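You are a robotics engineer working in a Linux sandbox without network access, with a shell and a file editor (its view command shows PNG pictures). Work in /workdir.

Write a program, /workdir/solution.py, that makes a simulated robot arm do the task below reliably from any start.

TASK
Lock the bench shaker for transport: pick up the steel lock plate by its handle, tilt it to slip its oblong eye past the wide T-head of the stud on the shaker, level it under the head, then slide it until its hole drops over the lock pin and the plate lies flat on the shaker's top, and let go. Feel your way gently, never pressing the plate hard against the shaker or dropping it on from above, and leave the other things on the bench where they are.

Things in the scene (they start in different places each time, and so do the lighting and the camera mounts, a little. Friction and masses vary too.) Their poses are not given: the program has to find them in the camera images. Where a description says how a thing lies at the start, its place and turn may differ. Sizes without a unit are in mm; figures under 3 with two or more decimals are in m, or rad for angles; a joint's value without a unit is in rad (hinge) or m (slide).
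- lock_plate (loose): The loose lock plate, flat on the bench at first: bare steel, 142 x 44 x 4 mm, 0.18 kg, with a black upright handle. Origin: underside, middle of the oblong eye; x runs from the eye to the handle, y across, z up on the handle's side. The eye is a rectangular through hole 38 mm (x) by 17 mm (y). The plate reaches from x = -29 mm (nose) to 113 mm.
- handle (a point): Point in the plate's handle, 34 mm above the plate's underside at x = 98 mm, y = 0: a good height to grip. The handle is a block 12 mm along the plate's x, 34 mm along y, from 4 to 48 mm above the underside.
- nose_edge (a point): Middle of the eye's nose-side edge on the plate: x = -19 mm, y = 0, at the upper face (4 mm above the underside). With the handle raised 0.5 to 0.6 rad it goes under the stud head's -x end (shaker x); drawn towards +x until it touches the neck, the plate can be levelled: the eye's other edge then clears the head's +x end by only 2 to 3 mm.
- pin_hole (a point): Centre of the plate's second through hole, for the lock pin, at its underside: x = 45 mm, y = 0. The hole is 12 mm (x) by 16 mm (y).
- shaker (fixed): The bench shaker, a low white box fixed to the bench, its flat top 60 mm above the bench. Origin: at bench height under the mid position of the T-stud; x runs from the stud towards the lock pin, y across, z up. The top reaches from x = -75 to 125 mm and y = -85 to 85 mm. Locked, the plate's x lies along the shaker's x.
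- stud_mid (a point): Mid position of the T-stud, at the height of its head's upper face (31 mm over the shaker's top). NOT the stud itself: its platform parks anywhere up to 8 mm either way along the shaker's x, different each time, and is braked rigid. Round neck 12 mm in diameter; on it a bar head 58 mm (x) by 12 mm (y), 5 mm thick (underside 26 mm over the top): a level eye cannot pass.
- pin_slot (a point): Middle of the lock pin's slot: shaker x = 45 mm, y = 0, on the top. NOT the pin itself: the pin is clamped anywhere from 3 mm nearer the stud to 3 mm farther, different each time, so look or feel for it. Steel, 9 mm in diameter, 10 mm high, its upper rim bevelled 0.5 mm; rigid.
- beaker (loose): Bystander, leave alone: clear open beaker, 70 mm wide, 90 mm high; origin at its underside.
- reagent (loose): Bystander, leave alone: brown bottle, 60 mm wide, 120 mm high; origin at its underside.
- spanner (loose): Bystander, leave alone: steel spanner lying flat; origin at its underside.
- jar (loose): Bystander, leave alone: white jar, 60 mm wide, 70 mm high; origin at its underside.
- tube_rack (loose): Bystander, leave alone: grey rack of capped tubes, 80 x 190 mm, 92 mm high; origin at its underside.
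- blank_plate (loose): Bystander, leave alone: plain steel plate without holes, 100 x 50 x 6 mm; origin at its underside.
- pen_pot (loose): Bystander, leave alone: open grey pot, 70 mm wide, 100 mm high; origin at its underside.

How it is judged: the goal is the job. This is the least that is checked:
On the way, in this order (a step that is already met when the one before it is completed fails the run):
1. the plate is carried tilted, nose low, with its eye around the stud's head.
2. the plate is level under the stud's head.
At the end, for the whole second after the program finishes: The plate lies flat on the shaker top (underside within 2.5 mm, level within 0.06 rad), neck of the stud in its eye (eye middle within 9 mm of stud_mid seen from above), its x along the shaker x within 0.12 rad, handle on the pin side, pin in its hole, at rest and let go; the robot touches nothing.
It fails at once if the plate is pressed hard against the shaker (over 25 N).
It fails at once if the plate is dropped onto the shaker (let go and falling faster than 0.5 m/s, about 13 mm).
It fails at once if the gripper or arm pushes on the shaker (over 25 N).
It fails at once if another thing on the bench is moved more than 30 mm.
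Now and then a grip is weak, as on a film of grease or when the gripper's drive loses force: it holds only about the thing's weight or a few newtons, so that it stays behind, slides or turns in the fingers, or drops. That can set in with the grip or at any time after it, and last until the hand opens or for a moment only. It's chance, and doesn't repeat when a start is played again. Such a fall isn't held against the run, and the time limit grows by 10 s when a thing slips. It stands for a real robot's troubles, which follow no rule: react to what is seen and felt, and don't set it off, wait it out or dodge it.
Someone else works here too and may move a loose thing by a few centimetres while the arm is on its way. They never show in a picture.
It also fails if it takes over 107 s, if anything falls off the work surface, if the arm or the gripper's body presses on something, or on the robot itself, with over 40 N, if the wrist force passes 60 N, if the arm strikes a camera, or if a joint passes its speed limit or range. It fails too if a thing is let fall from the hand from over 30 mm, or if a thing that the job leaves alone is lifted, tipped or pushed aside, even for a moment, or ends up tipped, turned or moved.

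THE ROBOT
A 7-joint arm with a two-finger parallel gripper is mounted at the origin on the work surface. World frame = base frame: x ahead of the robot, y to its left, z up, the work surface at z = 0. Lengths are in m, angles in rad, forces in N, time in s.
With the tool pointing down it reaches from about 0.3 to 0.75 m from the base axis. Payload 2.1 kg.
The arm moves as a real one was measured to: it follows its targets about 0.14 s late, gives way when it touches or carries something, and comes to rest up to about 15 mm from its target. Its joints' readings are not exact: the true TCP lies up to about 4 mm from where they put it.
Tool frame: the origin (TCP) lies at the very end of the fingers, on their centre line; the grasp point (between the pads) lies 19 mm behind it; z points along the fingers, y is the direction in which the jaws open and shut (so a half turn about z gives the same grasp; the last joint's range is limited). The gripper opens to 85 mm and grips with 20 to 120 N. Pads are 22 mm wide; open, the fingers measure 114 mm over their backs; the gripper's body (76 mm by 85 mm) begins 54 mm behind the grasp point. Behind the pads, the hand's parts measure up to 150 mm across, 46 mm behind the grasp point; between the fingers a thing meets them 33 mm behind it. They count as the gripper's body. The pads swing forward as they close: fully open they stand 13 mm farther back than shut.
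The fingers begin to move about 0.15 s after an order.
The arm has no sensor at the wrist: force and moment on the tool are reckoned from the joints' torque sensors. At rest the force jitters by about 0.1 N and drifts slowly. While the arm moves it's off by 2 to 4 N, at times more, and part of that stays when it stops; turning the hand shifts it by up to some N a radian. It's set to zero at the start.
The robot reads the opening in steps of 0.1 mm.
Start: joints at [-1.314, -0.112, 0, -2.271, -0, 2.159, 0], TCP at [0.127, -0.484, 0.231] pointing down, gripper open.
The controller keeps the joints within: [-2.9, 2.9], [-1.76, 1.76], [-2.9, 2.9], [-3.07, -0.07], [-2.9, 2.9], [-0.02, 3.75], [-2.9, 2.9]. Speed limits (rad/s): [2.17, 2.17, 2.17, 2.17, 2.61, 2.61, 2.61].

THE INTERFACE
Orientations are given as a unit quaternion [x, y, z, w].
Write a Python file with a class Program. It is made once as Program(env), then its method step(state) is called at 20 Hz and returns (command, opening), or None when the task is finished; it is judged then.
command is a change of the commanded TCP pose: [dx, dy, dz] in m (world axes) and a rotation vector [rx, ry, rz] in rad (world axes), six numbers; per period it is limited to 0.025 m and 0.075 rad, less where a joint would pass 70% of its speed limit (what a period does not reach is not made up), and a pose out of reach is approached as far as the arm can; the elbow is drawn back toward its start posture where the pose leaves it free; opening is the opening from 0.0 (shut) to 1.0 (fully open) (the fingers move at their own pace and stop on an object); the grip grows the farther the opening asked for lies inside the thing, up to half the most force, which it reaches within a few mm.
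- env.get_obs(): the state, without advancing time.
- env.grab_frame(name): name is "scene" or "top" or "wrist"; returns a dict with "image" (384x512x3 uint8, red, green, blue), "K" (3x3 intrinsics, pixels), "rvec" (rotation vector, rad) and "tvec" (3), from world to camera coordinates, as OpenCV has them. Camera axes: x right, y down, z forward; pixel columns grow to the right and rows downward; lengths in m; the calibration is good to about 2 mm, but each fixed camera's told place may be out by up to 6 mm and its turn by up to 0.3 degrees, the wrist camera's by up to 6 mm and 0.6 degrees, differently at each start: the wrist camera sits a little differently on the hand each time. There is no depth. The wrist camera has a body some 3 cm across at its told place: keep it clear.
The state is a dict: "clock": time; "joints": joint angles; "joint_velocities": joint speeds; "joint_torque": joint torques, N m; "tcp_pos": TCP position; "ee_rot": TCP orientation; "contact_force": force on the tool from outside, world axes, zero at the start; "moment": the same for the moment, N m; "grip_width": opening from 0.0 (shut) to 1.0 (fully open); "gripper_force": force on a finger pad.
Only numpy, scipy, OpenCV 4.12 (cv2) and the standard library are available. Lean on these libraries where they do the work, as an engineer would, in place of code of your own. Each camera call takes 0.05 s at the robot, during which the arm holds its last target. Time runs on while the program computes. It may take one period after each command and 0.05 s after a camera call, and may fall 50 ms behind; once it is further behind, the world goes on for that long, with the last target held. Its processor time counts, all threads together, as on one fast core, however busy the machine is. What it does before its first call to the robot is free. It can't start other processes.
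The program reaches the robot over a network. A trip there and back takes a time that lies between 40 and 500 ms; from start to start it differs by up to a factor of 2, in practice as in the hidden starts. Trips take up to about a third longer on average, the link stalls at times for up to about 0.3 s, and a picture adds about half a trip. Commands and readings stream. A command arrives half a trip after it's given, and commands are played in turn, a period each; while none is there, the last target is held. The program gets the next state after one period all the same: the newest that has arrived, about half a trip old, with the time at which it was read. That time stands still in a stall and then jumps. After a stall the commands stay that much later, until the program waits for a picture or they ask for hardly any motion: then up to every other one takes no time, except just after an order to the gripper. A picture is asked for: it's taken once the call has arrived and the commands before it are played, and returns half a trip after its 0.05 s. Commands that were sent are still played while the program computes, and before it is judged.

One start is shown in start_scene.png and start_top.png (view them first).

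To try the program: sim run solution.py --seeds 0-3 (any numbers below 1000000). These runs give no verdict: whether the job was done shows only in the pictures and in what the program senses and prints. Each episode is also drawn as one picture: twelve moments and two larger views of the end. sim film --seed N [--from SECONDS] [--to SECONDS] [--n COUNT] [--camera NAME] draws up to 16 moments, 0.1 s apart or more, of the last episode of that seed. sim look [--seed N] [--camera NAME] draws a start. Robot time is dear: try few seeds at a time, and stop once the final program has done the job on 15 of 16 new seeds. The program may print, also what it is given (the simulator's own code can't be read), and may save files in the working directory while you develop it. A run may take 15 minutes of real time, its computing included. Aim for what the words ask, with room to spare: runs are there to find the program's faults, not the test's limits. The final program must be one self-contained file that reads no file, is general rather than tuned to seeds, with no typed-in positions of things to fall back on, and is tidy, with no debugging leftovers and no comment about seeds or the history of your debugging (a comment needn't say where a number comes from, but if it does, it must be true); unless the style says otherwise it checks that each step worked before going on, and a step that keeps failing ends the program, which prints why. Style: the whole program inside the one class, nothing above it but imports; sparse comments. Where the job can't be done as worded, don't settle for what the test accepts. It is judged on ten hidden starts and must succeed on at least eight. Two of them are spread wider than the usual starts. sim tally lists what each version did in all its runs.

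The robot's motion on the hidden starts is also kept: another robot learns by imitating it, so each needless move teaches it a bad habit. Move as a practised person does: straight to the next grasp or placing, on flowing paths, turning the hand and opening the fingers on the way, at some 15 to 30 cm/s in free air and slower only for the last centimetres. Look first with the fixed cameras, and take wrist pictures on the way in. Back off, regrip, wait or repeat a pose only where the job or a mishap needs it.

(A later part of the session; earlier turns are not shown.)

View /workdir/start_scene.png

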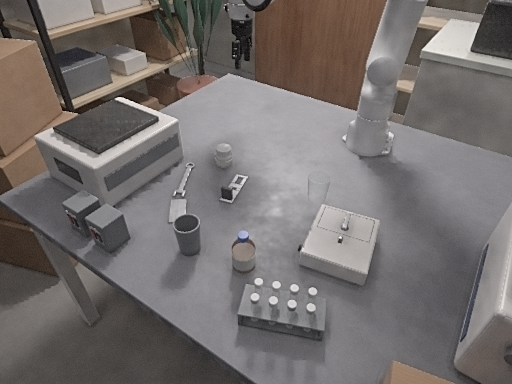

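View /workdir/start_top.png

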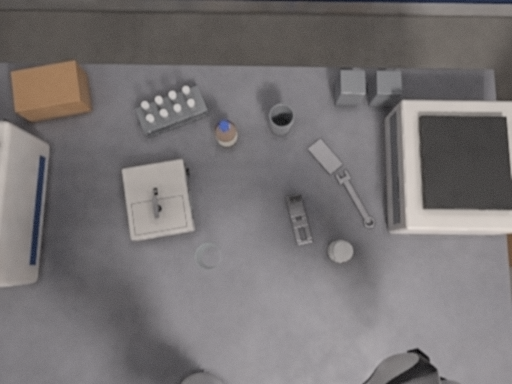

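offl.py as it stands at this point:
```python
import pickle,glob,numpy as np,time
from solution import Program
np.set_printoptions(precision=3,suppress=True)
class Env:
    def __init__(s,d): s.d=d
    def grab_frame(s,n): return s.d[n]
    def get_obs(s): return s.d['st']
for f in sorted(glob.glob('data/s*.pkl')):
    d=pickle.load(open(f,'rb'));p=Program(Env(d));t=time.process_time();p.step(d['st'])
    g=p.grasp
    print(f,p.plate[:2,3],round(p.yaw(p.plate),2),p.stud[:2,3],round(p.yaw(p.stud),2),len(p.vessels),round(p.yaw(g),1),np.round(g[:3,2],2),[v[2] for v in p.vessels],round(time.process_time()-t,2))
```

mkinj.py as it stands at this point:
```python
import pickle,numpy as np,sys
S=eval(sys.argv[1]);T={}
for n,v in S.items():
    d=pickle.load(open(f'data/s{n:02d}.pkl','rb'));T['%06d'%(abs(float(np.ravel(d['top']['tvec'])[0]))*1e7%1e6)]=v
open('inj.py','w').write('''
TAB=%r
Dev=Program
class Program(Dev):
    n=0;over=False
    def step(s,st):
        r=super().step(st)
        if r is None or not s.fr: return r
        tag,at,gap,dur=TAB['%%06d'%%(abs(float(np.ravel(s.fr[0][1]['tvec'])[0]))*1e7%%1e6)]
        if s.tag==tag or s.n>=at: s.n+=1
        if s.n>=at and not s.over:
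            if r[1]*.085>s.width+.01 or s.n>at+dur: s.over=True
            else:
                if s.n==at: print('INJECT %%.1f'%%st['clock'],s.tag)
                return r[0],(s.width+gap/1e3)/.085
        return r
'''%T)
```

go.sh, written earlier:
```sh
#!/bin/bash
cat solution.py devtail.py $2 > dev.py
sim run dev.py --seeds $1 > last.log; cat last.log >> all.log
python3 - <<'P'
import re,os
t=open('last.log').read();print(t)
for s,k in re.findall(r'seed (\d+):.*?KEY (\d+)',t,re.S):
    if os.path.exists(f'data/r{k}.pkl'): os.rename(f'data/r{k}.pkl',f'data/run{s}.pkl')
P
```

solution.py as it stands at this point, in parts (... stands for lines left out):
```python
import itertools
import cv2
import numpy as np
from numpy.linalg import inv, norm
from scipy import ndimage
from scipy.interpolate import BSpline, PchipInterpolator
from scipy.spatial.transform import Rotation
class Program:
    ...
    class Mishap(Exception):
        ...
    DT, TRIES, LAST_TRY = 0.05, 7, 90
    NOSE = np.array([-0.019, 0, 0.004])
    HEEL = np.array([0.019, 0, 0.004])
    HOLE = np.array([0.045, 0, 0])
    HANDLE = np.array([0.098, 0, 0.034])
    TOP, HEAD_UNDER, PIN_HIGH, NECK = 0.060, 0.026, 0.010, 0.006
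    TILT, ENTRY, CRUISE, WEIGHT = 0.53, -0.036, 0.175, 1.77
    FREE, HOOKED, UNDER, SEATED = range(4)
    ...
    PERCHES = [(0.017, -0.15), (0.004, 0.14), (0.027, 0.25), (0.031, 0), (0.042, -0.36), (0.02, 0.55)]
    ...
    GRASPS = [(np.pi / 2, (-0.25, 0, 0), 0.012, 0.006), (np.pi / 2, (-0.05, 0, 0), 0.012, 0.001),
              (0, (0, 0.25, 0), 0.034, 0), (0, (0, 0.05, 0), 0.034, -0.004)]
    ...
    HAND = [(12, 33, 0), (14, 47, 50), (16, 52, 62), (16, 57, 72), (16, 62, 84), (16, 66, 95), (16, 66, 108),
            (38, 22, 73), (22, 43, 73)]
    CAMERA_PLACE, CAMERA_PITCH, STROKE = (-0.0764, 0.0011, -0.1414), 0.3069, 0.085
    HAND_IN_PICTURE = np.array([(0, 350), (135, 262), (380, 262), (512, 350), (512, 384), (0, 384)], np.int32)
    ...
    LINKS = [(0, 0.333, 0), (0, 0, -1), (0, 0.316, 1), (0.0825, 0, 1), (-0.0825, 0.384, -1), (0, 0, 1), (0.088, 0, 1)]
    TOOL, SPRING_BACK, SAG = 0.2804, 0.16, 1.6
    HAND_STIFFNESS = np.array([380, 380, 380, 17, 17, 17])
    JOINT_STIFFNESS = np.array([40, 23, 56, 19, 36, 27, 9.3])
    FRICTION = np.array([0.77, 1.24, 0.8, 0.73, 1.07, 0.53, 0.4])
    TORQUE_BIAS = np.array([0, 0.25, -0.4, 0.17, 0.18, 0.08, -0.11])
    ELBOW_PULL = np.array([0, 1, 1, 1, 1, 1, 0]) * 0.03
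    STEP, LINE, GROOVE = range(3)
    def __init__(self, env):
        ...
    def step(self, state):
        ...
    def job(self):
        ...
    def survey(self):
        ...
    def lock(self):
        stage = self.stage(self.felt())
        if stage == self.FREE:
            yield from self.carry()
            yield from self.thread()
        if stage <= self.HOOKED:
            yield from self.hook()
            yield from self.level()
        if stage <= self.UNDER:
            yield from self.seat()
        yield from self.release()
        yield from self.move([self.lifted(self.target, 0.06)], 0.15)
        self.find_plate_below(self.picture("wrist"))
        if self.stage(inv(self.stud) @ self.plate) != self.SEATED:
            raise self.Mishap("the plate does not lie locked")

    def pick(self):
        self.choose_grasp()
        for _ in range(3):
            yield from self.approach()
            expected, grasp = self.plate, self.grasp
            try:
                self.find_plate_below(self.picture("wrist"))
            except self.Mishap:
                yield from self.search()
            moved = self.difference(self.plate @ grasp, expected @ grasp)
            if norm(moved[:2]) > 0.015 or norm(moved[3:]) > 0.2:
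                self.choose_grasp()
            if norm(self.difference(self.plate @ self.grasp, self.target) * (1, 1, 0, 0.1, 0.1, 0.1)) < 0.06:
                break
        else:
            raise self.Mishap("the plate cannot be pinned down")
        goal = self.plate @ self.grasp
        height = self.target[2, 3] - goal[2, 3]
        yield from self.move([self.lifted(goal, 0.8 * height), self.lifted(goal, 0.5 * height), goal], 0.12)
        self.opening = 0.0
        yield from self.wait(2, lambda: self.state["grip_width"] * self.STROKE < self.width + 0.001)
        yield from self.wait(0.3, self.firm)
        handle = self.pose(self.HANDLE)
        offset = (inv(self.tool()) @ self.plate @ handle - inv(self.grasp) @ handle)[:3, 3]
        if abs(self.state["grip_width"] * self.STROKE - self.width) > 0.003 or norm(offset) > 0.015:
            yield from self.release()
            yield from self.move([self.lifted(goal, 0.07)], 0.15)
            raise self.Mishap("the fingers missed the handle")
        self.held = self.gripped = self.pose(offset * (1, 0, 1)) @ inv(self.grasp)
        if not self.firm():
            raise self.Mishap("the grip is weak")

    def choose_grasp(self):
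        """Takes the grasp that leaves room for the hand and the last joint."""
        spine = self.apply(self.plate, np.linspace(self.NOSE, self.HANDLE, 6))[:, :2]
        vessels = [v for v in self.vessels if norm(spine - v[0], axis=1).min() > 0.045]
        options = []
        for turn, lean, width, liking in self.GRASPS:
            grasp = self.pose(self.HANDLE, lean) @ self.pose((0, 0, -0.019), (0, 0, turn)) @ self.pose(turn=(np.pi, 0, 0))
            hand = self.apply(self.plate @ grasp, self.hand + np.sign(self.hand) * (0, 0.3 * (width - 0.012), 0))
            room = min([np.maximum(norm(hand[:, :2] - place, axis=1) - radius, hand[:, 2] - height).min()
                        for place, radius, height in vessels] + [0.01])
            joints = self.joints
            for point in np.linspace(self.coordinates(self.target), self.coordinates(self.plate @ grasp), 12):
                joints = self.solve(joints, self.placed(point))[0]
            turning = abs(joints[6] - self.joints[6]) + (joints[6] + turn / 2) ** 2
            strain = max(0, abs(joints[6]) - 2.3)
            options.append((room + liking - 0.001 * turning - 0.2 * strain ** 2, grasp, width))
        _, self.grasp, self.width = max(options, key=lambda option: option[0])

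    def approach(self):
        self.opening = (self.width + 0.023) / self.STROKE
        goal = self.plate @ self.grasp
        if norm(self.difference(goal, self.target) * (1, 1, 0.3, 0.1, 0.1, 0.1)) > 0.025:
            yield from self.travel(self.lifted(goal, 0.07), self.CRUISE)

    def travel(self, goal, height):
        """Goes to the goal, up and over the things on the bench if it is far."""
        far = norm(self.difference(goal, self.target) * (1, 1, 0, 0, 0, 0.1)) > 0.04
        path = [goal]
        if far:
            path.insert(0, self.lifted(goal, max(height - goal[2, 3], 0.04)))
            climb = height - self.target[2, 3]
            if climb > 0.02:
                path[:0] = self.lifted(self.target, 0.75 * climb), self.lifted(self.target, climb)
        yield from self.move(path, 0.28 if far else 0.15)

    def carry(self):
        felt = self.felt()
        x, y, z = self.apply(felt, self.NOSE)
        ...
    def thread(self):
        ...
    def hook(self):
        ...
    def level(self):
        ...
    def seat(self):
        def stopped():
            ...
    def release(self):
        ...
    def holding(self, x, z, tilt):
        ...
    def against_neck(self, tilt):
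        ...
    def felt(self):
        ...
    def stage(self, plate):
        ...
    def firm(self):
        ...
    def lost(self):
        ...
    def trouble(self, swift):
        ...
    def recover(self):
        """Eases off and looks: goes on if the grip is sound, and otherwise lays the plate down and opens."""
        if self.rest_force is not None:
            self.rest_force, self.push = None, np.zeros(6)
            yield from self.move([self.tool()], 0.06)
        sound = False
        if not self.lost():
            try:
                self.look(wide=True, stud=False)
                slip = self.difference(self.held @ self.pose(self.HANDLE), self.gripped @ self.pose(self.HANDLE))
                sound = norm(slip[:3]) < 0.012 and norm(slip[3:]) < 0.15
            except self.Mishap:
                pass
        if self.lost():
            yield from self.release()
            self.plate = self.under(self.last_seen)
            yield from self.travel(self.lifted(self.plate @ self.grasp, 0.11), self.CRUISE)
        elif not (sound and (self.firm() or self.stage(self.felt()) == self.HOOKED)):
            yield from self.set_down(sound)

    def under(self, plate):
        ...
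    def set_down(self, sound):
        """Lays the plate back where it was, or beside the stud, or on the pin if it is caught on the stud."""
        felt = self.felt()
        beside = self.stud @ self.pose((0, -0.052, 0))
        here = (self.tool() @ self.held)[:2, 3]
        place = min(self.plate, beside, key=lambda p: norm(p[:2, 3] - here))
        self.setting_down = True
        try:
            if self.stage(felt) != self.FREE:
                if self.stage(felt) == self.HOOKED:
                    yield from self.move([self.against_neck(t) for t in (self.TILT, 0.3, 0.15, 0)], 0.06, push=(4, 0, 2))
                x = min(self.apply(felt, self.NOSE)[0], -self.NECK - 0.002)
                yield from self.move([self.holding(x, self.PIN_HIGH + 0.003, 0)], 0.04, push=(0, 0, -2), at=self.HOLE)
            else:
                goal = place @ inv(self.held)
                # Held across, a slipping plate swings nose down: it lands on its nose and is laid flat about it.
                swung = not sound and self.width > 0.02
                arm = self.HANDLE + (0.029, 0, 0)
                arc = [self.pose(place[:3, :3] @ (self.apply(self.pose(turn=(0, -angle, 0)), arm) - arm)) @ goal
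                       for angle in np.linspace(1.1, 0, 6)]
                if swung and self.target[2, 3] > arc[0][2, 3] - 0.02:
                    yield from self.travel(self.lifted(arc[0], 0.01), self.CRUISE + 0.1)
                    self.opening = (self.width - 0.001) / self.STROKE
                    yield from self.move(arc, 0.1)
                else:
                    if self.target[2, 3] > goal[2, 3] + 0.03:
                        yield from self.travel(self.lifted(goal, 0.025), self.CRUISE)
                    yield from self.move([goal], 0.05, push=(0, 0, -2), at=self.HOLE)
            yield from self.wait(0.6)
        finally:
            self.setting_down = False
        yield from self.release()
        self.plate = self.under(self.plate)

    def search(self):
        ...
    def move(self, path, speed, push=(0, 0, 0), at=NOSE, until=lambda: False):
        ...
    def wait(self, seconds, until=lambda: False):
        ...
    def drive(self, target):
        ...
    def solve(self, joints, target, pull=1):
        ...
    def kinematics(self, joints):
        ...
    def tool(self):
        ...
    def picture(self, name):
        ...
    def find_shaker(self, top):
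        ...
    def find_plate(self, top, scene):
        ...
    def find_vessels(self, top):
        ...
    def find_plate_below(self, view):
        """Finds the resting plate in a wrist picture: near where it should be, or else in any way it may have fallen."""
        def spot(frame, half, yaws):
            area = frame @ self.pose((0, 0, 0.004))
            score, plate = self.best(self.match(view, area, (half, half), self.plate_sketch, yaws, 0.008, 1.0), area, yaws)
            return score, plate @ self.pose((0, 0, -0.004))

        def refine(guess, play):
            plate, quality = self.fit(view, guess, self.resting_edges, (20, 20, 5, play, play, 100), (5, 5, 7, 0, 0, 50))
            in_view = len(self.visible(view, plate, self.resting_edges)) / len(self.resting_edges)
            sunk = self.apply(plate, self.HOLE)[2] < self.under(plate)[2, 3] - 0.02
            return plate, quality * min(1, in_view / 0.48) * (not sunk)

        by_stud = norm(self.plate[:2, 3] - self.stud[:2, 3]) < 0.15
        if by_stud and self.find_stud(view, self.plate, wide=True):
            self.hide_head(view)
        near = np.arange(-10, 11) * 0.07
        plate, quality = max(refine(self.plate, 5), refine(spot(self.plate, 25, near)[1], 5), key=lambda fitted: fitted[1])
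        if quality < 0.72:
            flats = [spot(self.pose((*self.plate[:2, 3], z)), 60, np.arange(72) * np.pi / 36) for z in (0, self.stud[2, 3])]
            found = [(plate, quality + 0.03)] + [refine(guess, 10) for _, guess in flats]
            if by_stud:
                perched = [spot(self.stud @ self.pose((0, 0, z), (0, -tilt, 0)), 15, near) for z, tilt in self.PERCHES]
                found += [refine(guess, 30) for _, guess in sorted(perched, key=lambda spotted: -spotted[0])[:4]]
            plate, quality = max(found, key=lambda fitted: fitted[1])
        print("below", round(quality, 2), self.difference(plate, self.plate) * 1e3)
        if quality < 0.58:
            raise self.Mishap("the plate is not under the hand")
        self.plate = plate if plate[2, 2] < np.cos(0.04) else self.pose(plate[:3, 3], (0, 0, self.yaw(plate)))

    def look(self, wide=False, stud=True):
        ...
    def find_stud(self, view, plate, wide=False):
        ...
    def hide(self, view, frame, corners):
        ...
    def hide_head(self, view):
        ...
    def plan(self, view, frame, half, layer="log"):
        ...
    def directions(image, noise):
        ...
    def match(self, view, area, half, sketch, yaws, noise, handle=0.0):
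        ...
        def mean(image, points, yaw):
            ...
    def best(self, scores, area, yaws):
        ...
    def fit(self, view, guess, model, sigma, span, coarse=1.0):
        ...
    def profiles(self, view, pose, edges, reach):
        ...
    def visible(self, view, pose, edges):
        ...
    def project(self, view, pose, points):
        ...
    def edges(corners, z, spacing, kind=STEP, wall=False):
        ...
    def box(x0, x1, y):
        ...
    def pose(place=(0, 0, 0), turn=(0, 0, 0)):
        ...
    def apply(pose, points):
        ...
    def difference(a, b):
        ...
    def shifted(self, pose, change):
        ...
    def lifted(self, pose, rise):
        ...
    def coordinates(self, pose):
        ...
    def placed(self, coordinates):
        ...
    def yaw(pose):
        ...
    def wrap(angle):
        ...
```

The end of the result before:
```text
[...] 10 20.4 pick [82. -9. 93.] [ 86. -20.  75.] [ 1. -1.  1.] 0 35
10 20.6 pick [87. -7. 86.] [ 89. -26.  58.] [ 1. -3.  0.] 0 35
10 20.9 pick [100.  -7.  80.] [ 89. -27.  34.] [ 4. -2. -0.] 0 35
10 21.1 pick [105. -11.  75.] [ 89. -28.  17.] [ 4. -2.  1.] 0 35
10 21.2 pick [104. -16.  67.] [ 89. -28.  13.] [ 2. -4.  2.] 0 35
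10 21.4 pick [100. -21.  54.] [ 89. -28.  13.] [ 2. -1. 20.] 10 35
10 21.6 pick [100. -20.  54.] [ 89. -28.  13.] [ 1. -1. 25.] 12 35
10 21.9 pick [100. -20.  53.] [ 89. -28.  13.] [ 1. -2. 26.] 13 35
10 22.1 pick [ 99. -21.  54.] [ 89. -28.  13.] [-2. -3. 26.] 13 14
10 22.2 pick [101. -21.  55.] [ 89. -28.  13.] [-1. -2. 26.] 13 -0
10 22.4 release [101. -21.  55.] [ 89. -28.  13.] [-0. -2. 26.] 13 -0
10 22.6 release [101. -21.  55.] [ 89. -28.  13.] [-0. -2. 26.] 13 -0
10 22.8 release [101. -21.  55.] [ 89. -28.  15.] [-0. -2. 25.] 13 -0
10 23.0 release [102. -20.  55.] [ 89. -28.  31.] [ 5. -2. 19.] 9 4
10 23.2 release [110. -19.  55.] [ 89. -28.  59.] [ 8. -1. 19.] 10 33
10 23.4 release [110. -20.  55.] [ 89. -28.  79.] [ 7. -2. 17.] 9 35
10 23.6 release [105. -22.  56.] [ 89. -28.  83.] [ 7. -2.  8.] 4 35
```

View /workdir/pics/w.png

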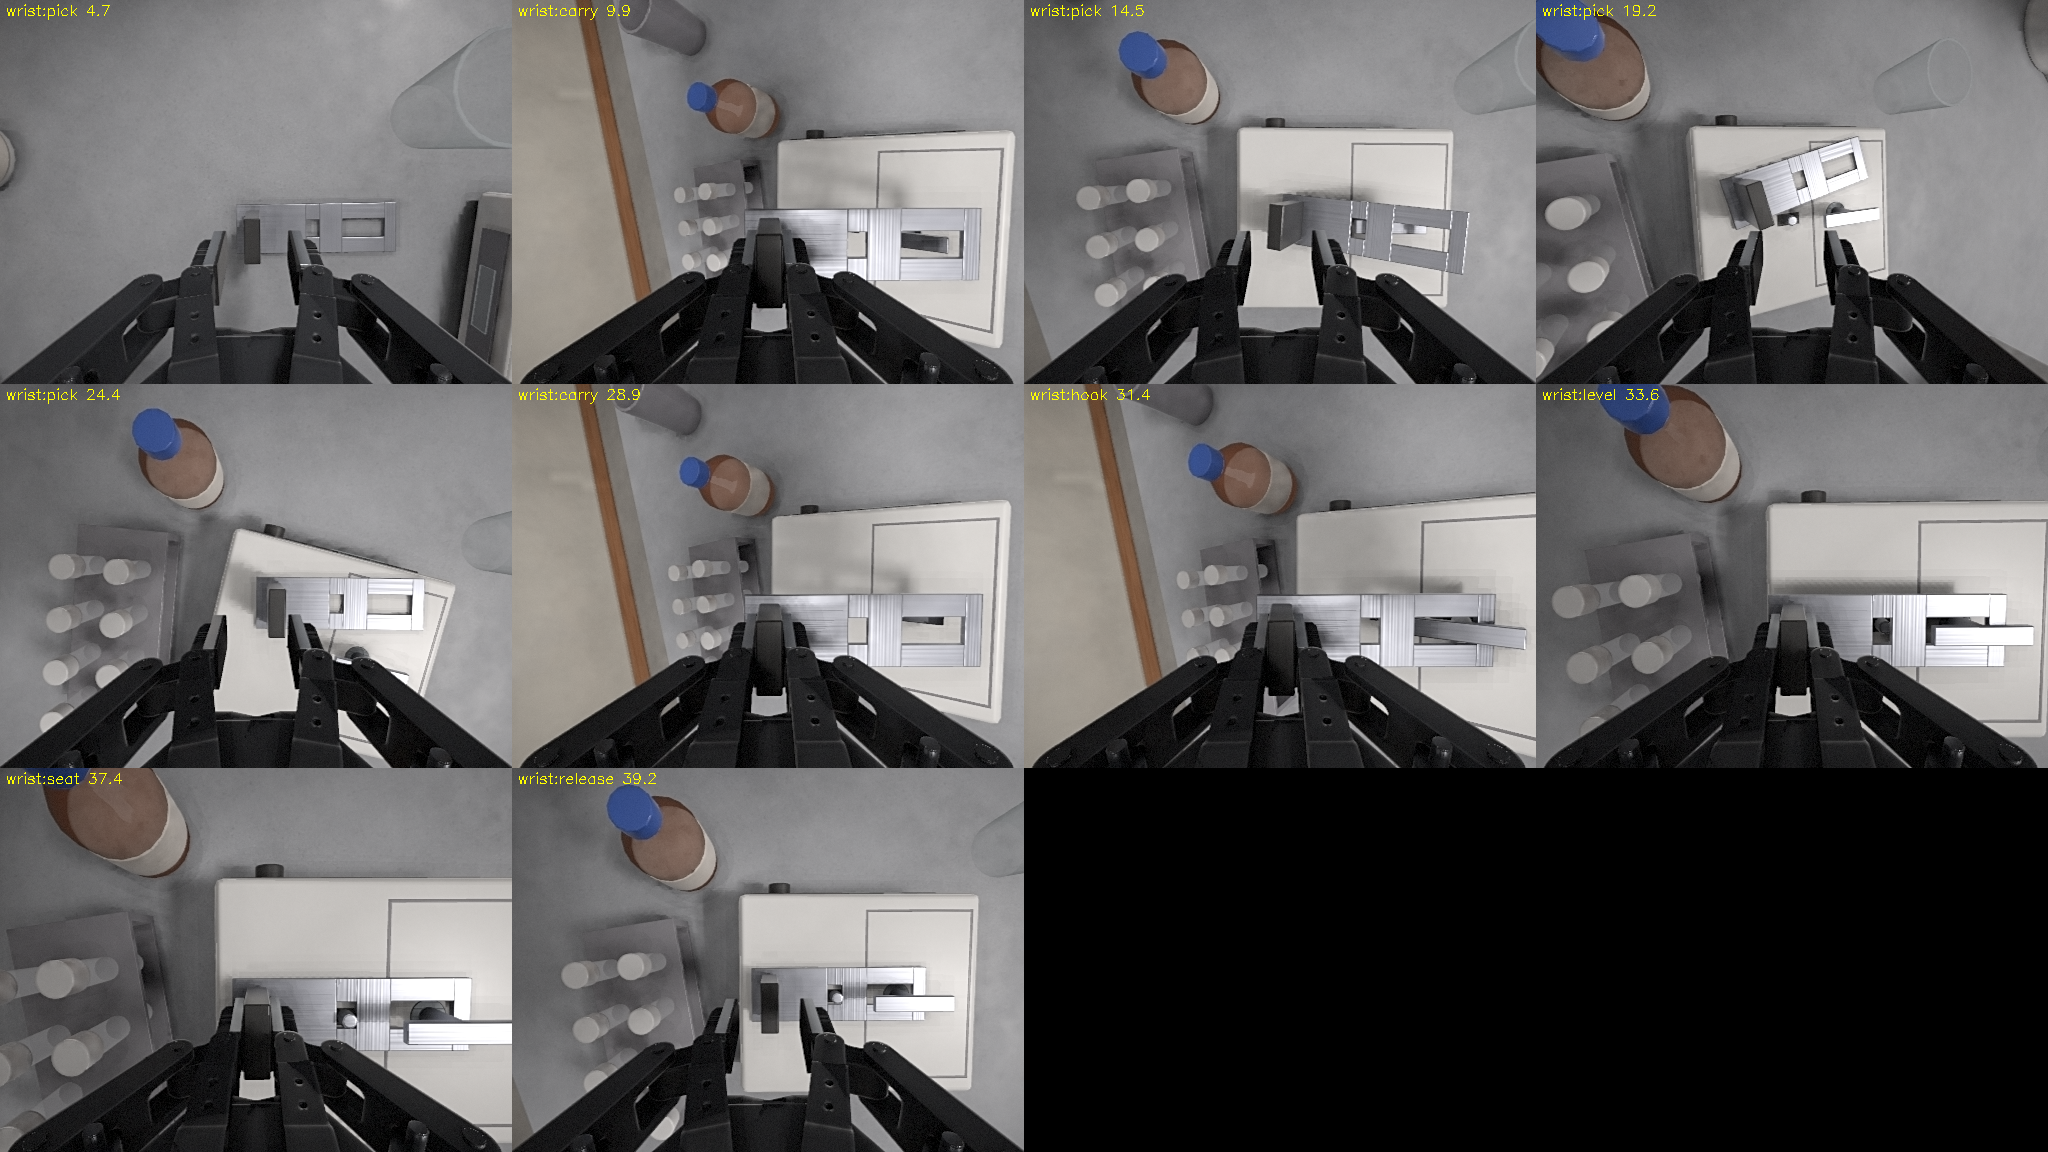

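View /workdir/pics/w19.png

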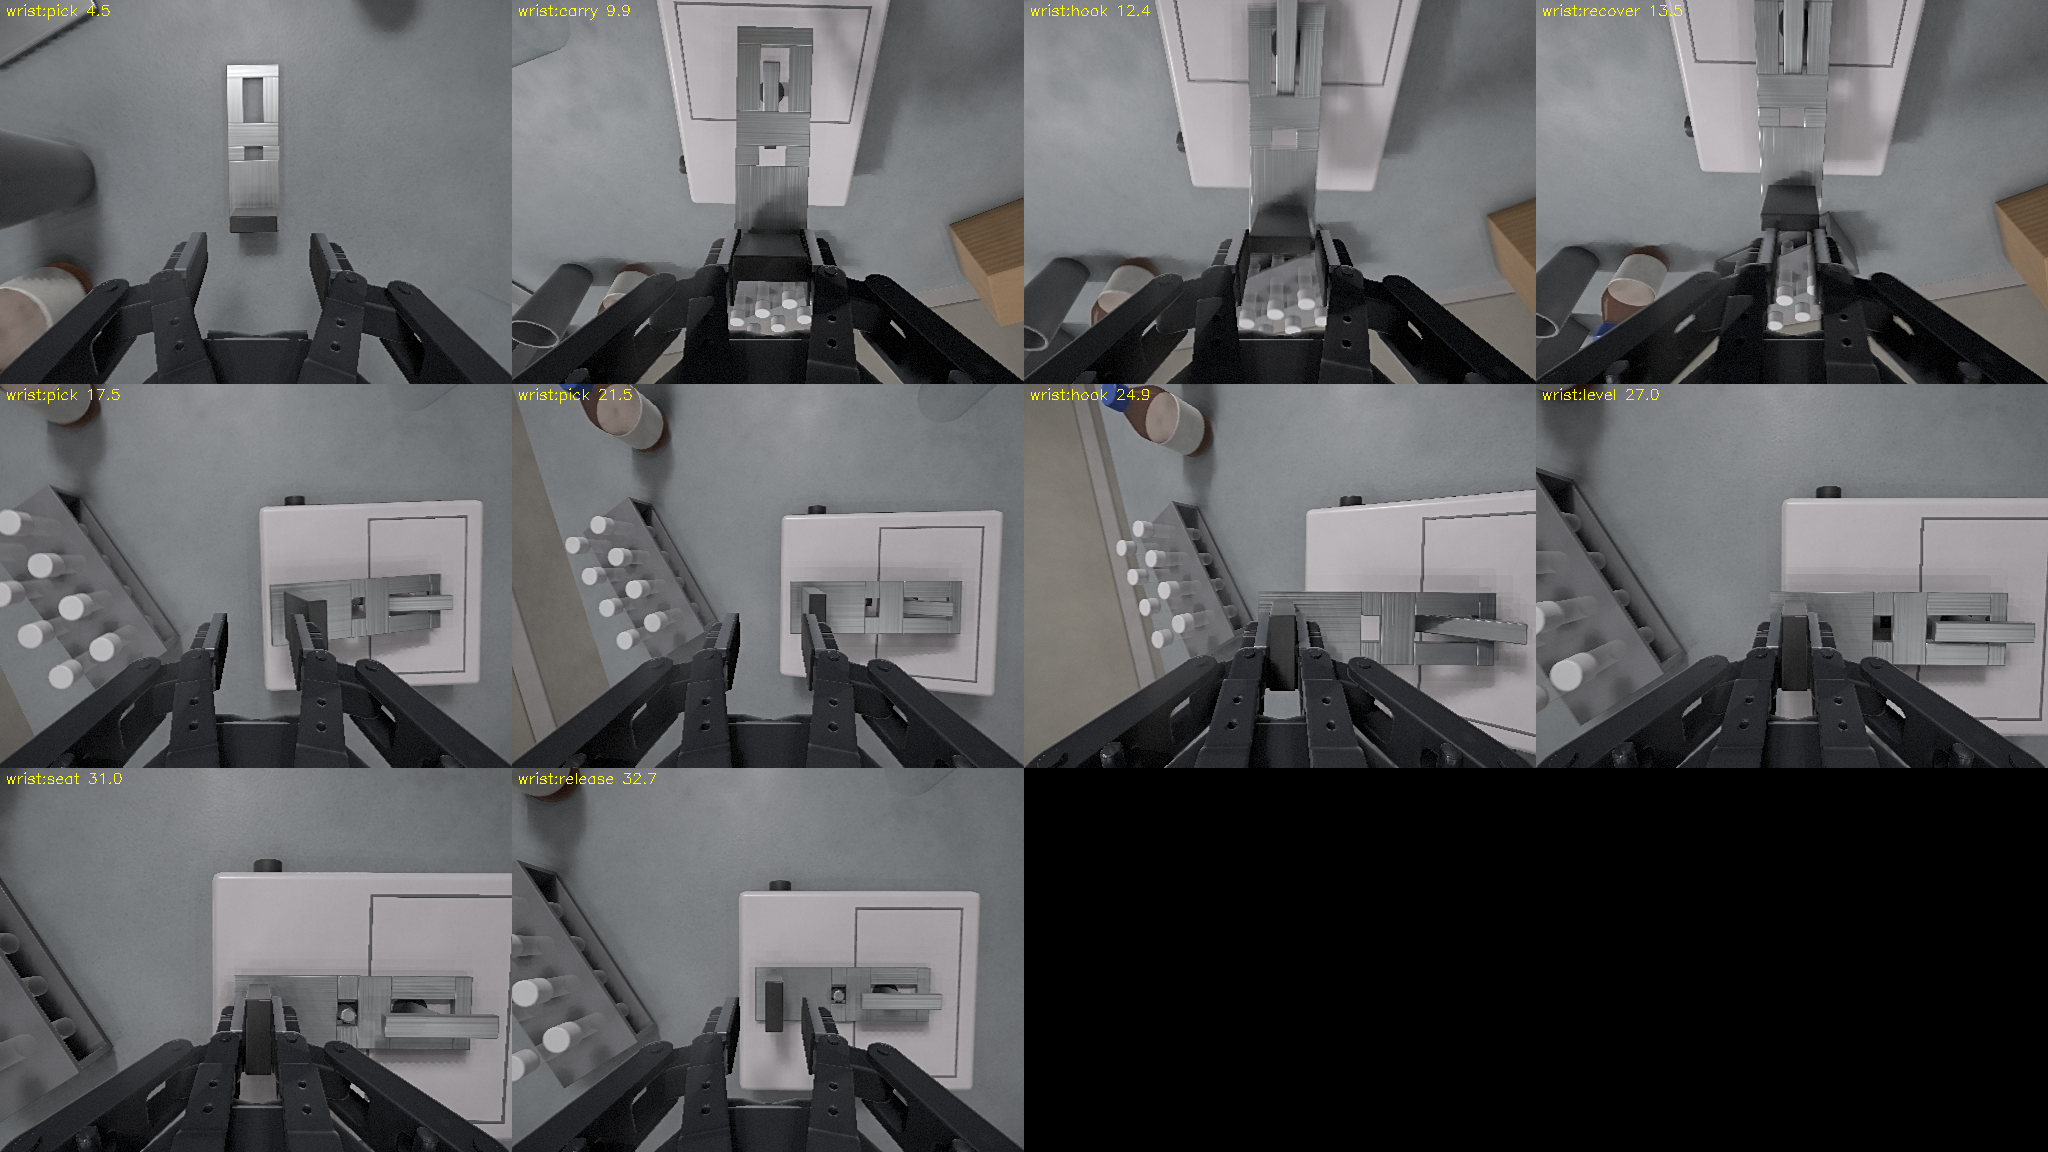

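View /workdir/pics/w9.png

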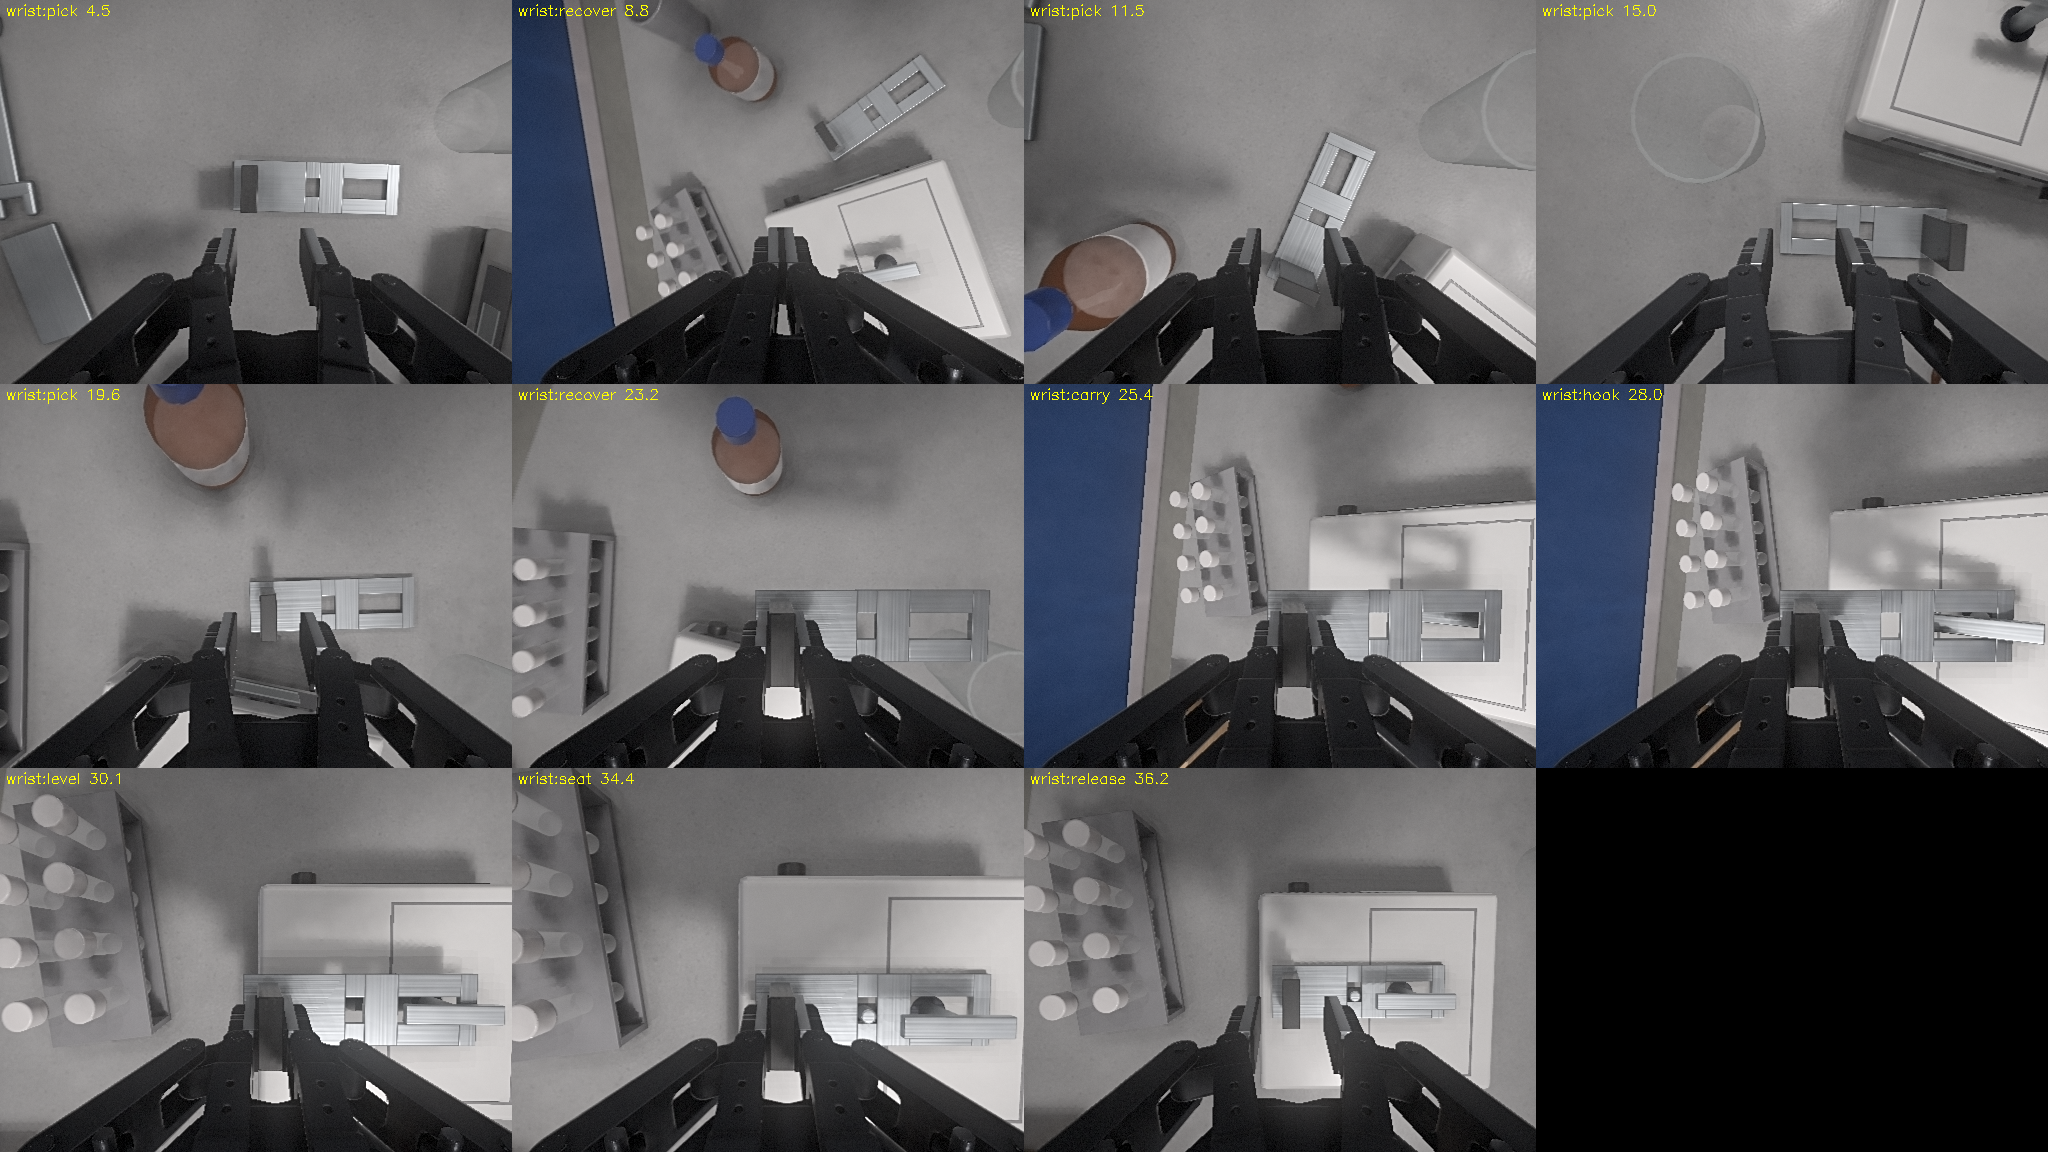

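```bash
cd /workdir; export OMP_NUM_THREADS=1; python3 - <<'E'
import re
t=open('solution.py').read()
def rep(name,new):
    global t
    m=re.search(r'    def %s\(.*?(?=\n    (def |@|# ---))'%name,t,re.S);t=t[:m.start()]+new.strip('\n')+'\n'+t[m.end():] if new else t[:m.start()]+t[m.end()+1:]
rep('pick','''
    def pick(self):
        yield from self.line_up()
        # The camera's and the joints' ideas of the height both err: a flat plate is taken between them.
        doubt = self.under(self.plate)[2, 3] - self.plate[2, 3]
        rise = 0.6 * doubt * (abs(doubt) < 0.012)
        height = self.away()[0][2] - rise
        yield from self.move([self.over(rise + share * height) for share in (1, 0.8, 0)], 0.12)
        self.opening = 0.0
        yield from self.wait(2, lambda: self.state["grip_width"] * self.STROKE < self.width + 0.001)
        yield from self.wait(0.3, self.firm)
        handle = self.pose(self.HANDLE)
        offset = (inv(self.tool()) @ self.plate @ handle - inv(self.grasp) @ handle)[:3, 3]
        if abs(self.state["grip_width"] * self.STROKE - self.width) > 0.003 or norm(offset) > 0.017:
            yield from self.release()
            yield from self.move([self.over(0.08)], 0.15)
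            raise self.Mishap("the fingers missed the handle")
        if not self.firm():
            yield from self.release()
            raise self.Mishap("the grip is weak")
        self.held = self.gripped = self.pose(offset * (1, 0, 1)) @ inv(self.grasp)

    def line_up(self):
        """Brings the open hand over the handle and finds the plate from there."""
        if self.grasp is None:
            self.choose_grasp()
        for _ in range(4):
            self.opening = (self.width + 0.023) / self.STROKE
            if not self.lined_up():
                yield from self.travel(self.over(0.07), self.CRUISE)
            expected = self.over(0)
            try:
                self.find_plate_below(self.picture("wrist"))
            except self.Mishap:
                yield from self.search()
            moved = self.difference(self.over(0), expected)
            if norm(moved[:2]) > 0.015 or norm(moved[3:]) > 0.2:
                self.choose_grasp()
            if self.lined_up():
                return
        raise self.Mishap("the plate cannot be pinned down")

    def over(self, height):
        """The grasp, backed off along the handle."""
        return self.plate @ self.pose((0, 0, height)) @ self.grasp

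    def away(self):
        """Where the hand is sent, from the grasp: offset in the plate's axes, and rotation vector."""
        change = self.difference(self.target, self.over(0))
        return change[:3] @ self.plate[:3, :3], change[3:] @ self.plate[:3, :3]

    def lined_up(self):
        offset, turn = self.away()
        slack = 1 if offset[2] > 0.055 else 0.2
        return norm(offset[:2]) < 0.05 * slack and norm(turn[:2]) < 0.12 and abs(turn[2]) < 0.5 * slack and offset[2] < 0.16
''')
rep('approach','')
rep('travel','''
    def travel(self, goal, height):
        """Goes to the goal, up and over the things on the bench if it is far."""
        far = norm(self.difference(goal, self.target) * (1, 1, 0, 0, 0, 0.1)) > 0.04
        level = max(height, goal[2, 3] + 0.04) if far else max(goal[2, 3], self.target[2, 3])
        climb = level - self.target[2, 3]
        path = [self.lifted(self.target, share * climb) for share in (0.75, 1) if climb > 0.02]
        yield from self.move(path + [self.lifted(goal, level - goal[2, 3]), goal], 0.28 if far else 0.15)
''')
t=t.replace('''            room = min([np.maximum(norm(hand[:, :2] - place, axis=1) - radius, hand[:, 2] - height).min()
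                        for place, radius, height in vessels] + [0.01])
''','''            gaps = [np.maximum(norm(hand[:, :2] - place, axis=1) - radius, hand[:, 2] - height) for place, radius, height in vessels]
            gaps.append((abs(self.apply(inv(self.stud), hand) - (0.025, 0, -0.03)) - (0.1, 0.085, 0.03)).max(1))
            room = min(np.min(gaps), 0.01)
''').replace('''            strain = max(0, abs(joints[6]) - 2.3)
''','''            strain = max(0, abs(joints[6]) - 2.3)
            liking += 0.007 * np.array_equal(grasp, self.grasp)
''')
t=t.replace('''        yield from self.move([self.lifted(self.target, 0.06)], 0.15)
        self.find''','''        yield from self.move([self.lifted(self.target, 0.065)], 0.15)
        self.find''')
t=t.replace('''        if self.rest_force is not None:
            self.rest_force, self.push = None, np.zeros(6)
''','''        if self.rest_force is not None and not self.lost():
            self.rest_force, self.push = None, np.zeros(6)
''').replace("self.travel(self.lifted(self.plate @ self.grasp, 0.11), self.CRUISE)","self.travel(self.over(0.14), self.CRUISE)")
t=t.replace('''        place = min(self.plate, beside, key=lambda p: norm(p[:2, 3] - here))
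''','''        back = self.plate[2, 3] < 0.01 and norm(self.plate[:2, 3] - here) < norm(beside[:2, 3] - here)
        place = self.plate if back else beside
''').replace("(self.width - 0.001) / self.STROKE","(self.width - 0.0003) / self.STROKE")
t=t.replace('''            found = [(plate, quality + 0.03)] + [refine(guess, 10) for _, guess in flats]
''','''            flats += [(score, guess @ self.pose((0.084, 0, 0), (0, 0, np.pi))) for score, guess in flats]
            found = [refine(guess, 10) for _, guess in flats]
''').replace('''            plate, quality = max(found, key=lambda fitted: fitted[1])
''','''            other, rating = max(found, key=lambda fitted: fitted[1])
            if rating > max(quality + 0.03, 0.68):
                plate, quality = other, rating
''').replace("        if quality < 0.58:\n","        if quality < 0.62:\n")
open('solution.py','w').write(t)
E
python3 offl.py | cut -c6-9,52-90 | paste - - -
python3 mkinj.py "{9:('carry',20,3,8),2:('carry',22,-.04,999),19:('hook',4,3,8),10:('thread',12,3,8),6:('carry',14,-.06,8),3:('seat',10,3,8)}"; ./go.sh 9,2,19,10,6,3 inj.py | grep -v -e KEY -e drawn -e '^    stud 0.9'
```

```text
s00..44 4 0.0 [-0.05 -0.   -1.  ] [0.07, 0.	s01.5 5 0.0 [-0.05 -0.   -1.  ] [0.07, 0.1,	s02.35 5 0.0 [-0.25 -0.   -0.97] [0.07, 0.1
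s03. 6 1.6 [ 0.   -0.25 -0.97] [0.1, 0.07, 	s04..35 6 1.6 [ 0.   -0.25 -0.97] [0.07, 0.	s05.17 6 0.0 [-0.25 -0.   -0.97] [0.07, 0.1
s06.09 4 0.0 [-0.25 -0.   -0.97] [0.07, 0.1	s07.26 8 1.6 [ 0.   -0.25 -0.97] [0.1, 0.1,	s08.7 7 1.6 [ 0.   -0.25 -0.97] [0.07, 0.1,
s09.17 4 1.6 [ 0.   -0.25 -0.97] [0.07, 0.1	s10..26 4 1.6 [ 0.   -0.25 -0.97] [0.07, 0.	s11.35 5 1.6 [ 0.   -0.25 -0.97] [0.1, 0.1,
s12..26 8 1.6 [ 0.   -0.25 -0.97] [0.07, 0.	s13.17 5 1.6 [ 0.   -0.25 -0.97] [0.07, 0.1	s14.6 5 1.6 [ 0.   -0.25 -0.97] [0.07, 0.1,
s15.35 5 1.6 [ 0.   -0.25 -0.97] [0.07, 0.1	s16.7 6 1.6 [ 0.   -0.25 -0.97] [0.07, 0.1,	s17..09 5 1.6 [ 0.   -0.25 -0.97] [0.07, 0.
s18.5 6 1.6 [ 0.   -0.05 -1.  ] [0.07, 0.1,	s19.35 5 0.0 [-0.25 -0.   -0.97] [0.07, 0.1	s20. 5 1.6 [ 0.   -0.25 -0.97] [0.07, 0.1, 
s21..35 6 1.6 [ 0.   -0.25 -0.97] [0.1, 0.0	s22.09 6 1.6 [ 0.   -0.25 -0.97] [0.1, 0.07	s23.35 8 1.6 [ 0.   -0.25 -0.97] [0.1, 0.07
seed 9: ran (2.78 s, 0.3 s of it while the program computed)
  peaks (forces smoothed over 0.04 s; joint_speed as a share of its limit): {'wrist_N': 0.06, 'joint_speed': 0.0}
  printed:
    Traceback (most recent call last):
      File "/workdir/dev.py", line 763, in step
        try: r=super().step(st)
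               ~~~~~~~~~~~~^^^^
      File "/workdir/dev.py", line 72, in step
        return next(self.script, None)
      File "/workdir/dev.py", line 87, in job
        yield from self.pick()
      File "/workdir/dev.py", line 776, in f
        s.tag=n;return (yield from getattr(Base,n)(s,*a,**k))
                        ^^^^^^^^^^^^^^^^^^^^^^^^^^^^^^^^^^^^
      File "/workdir/dev.py", line 120, in pick
        yield from self.line_up()
      File "/workdir/dev.py", line 146, in line_up
        if not self.lined_up():
               ~~~~~~~~~~~~~^^
      File "/workdir/dev.py", line 170, in lined_up
        offset, turn = self.away()
                       ~~~~~~~~~^^
      File "/workdir/dev.py", line 166, in away
        change = self.difference(self.target, self.over(0))
                                              ~~~~~~~~~^^^
    TypeError: 'bool' object is not callable
    
seed 2: ran (2.86 s, 0.35 s of it while the program computed)
  peaks (forces smoothed over 0.04 s; joint_speed as a share of its limit): {'wrist_N': 0.06, 'joint_speed': 0.0}
  printed:
    Traceback (most recent call last):
      File "/workdir/dev.py", line 763, in step
        try: r=super().step(st)
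               ~~~~~~~~~~~~^^^^
      File "/workdir/dev.py", line 72, in step
        return next(self.script, None)
      File "/workdir/dev.py", line 87, in job
        yield from self.pick()
      File "/workdir/dev.py", line 776, in f
        s.tag=n;return (yield from getattr(Base,n)(s,*a,**k))
                        ^^^^^^^^^^^^^^^^^^^^^^^^^^^^^^^^^^^^
      File "/workdir/dev.py", line 120, in pick
        yield from self.line_up()
      File "/workdir/dev.py", line 146, in line_up
        if not self.lined_up():
               ~~~~~~~~~~~~~^^
      File "/workdir/dev.py", line 170, in lined_up
        offset, turn = self.away()
                       ~~~~~~~~~^^
      File "/workdir/dev.py", line 166, in away
        change = self.difference(self.target, self.over(0))
                                              ~~~~~~~~~^^^
    TypeError: 'bool' object is not callable
    
seed 19: ran (2.55 s, 0.27 s of it while the program computed)
  peaks (forces smoothed over 0.04 s; joint_speed as a share of its limit): {'wrist_N': 0.06, 'joint_speed': 0.0}
  printed:
    Traceback (most recent call last):
      File "/workdir/dev.py", line 763, in step
        try: r=super().step(st)
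               ~~~~~~~~~~~~^^^^
      File "/workdir/dev.py", line 72, in step
        return next(self.script, None)
      File "/workdir/dev.py", line 87, in job
        yield from self.pick()
      File "/workdir/dev.py", line 776, in f
        s.tag=n;return (yield from getattr(Base,n)(s,*a,**k))
                        ^^^^^^^^^^^^^^^^^^^^^^^^^^^^^^^^^^^^
      File "/workdir/dev.py", line 120, in pick
        yield from self.line_up()
      File "/workdir/dev.py", line 146, in line_up
        if not self.lined_up():
               ~~~~~~~~~~~~~^^
      File "/workdir/dev.py", line 170, in lined_up
        offset, turn = self.away()
                       ~~~~~~~~~^^
      File "/workdir/dev.py", line 166, in away
        change = self.difference(self.target, self.over(0))
                                              ~~~~~~~~~^^^
    TypeError: 'bool' object is not callable
    
seed 10: ran (3.05 s, 0.32 s of it while the program computed)
  peaks (forces smoothed over 0.04 s; joint_speed as a share of its limit): {'wrist_N': 0.06, 'joint_speed': 0.0}
  printed:
    Traceback (most recent call last):
      File "/workdir/dev.py", line 763, in step
        try: r=super().step(st)
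               ~~~~~~~~~~~~^^^^
      File "/workdir/dev.py", line 72, in step
        return next(self.script, None)
      File "/workdir/dev.py", line 87, in job
        yield from self.pick()
      File "/workdir/dev.py", line 776, in f
        s.tag=n;return (yield from getattr(Base,n)(s,*a,**k))
                        ^^^^^^^^^^^^^^^^^^^^^^^^^^^^^^^^^^^^
      File "/workdir/dev.py", line 120, in pick
        yield from self.line_up()
      File "/workdir/dev.py", line 146, in line_up
        if not self.lined_up():
               ~~~~~~~~~~~~~^^
      File "/workdir/dev.py", line 170, in lined_up
        offset, turn = self.away()
                       ~~~~~~~~~^^
      File "/workdir/dev.py", line 166, in away
        change = self.difference(self.target, self.over(0))
                                              ~~~~~~~~~^^^
    TypeError: 'bool' object is not callable
    
seed 6: ran (2.47 s, 0.27 s of it while the program computed)
  peaks (forces smoothed over 0.04 s; joint_speed as a share of its limit): {'wrist_N': 0.06, 'joint_speed': 0.0}
  printed:
    Traceback (most recent call last):
      File "/workdir/dev.py", line 763, in step
        try: r=super().step(st)
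               ~~~~~~~~~~~~^^^^
      File "/workdir/dev.py", line 72, in step
        return next(self.script, None)
      File "/workdir/dev.py", line 87, in job
        yield from self.pick()
      File "/workdir/dev.py", line 776, in f
        s.tag=n;return (yield from getattr(Base,n)(s,*a,**k))
                        ^^^^^^^^^^^^^^^^^^^^^^^^^^^^^^^^^^^^
      File "/workdir/dev.py", line 120, in pick
        yield from self.line_up()
      File "/workdir/dev.py", line 146, in line_up
        if not self.lined_up():
               ~~~~~~~~~~~~~^^
      File "/workdir/dev.py", line 170, in lined_up
        offset, turn = self.away()
                       ~~~~~~~~~^^
      File "/workdir/dev.py", line 166, in away
        change = self.difference(self.target, self.over(0))
                                              ~~~~~~~~~^^^
    TypeError: 'bool' object is not callable
    
seed 3: ran (2.61 s, 0.25 s of it while the program computed)
  peaks (forces smoothed over 0.04 s; joint_speed as a share of its limit): {'wrist_N': 0.06, 'joint_speed': 0.0}
  printed:
    Traceback (most recent call last):
      File "/workdir/dev.py", line 763, in step
        try: r=super().step(st)
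               ~~~~~~~~~~~~^^^^
      File "/workdir/dev.py", line 72, in step
        return next(self.script, None)
      File "/workdir/dev.py", line 87, in job
        yield from self.pick()
      File "/workdir/dev.py", line 776, in f
        s.tag=n;return (yield from getattr(Base,n)(s,*a,**k))
                        ^^^^^^^^^^^^^^^^^^^^^^^^^^^^^^^^^^^^
      File "/workdir/dev.py", line 120, in pick
        yield from self.line_up()
      File "/workdir/dev.py", line 146, in line_up
        if not self.lined_up():
               ~~~~~~~~~~~~~^^
      File "/workdir/dev.py", line 170, in lined_up
        offset, turn = self.away()
                       ~~~~~~~~~^^
      File "/workdir/dev.py", line 166, in away
        change = self.difference(self.target, self.over(0))
                                              ~~~~~~~~~^^^
    TypeError: 'bool' object is not callable
    
6 run
```

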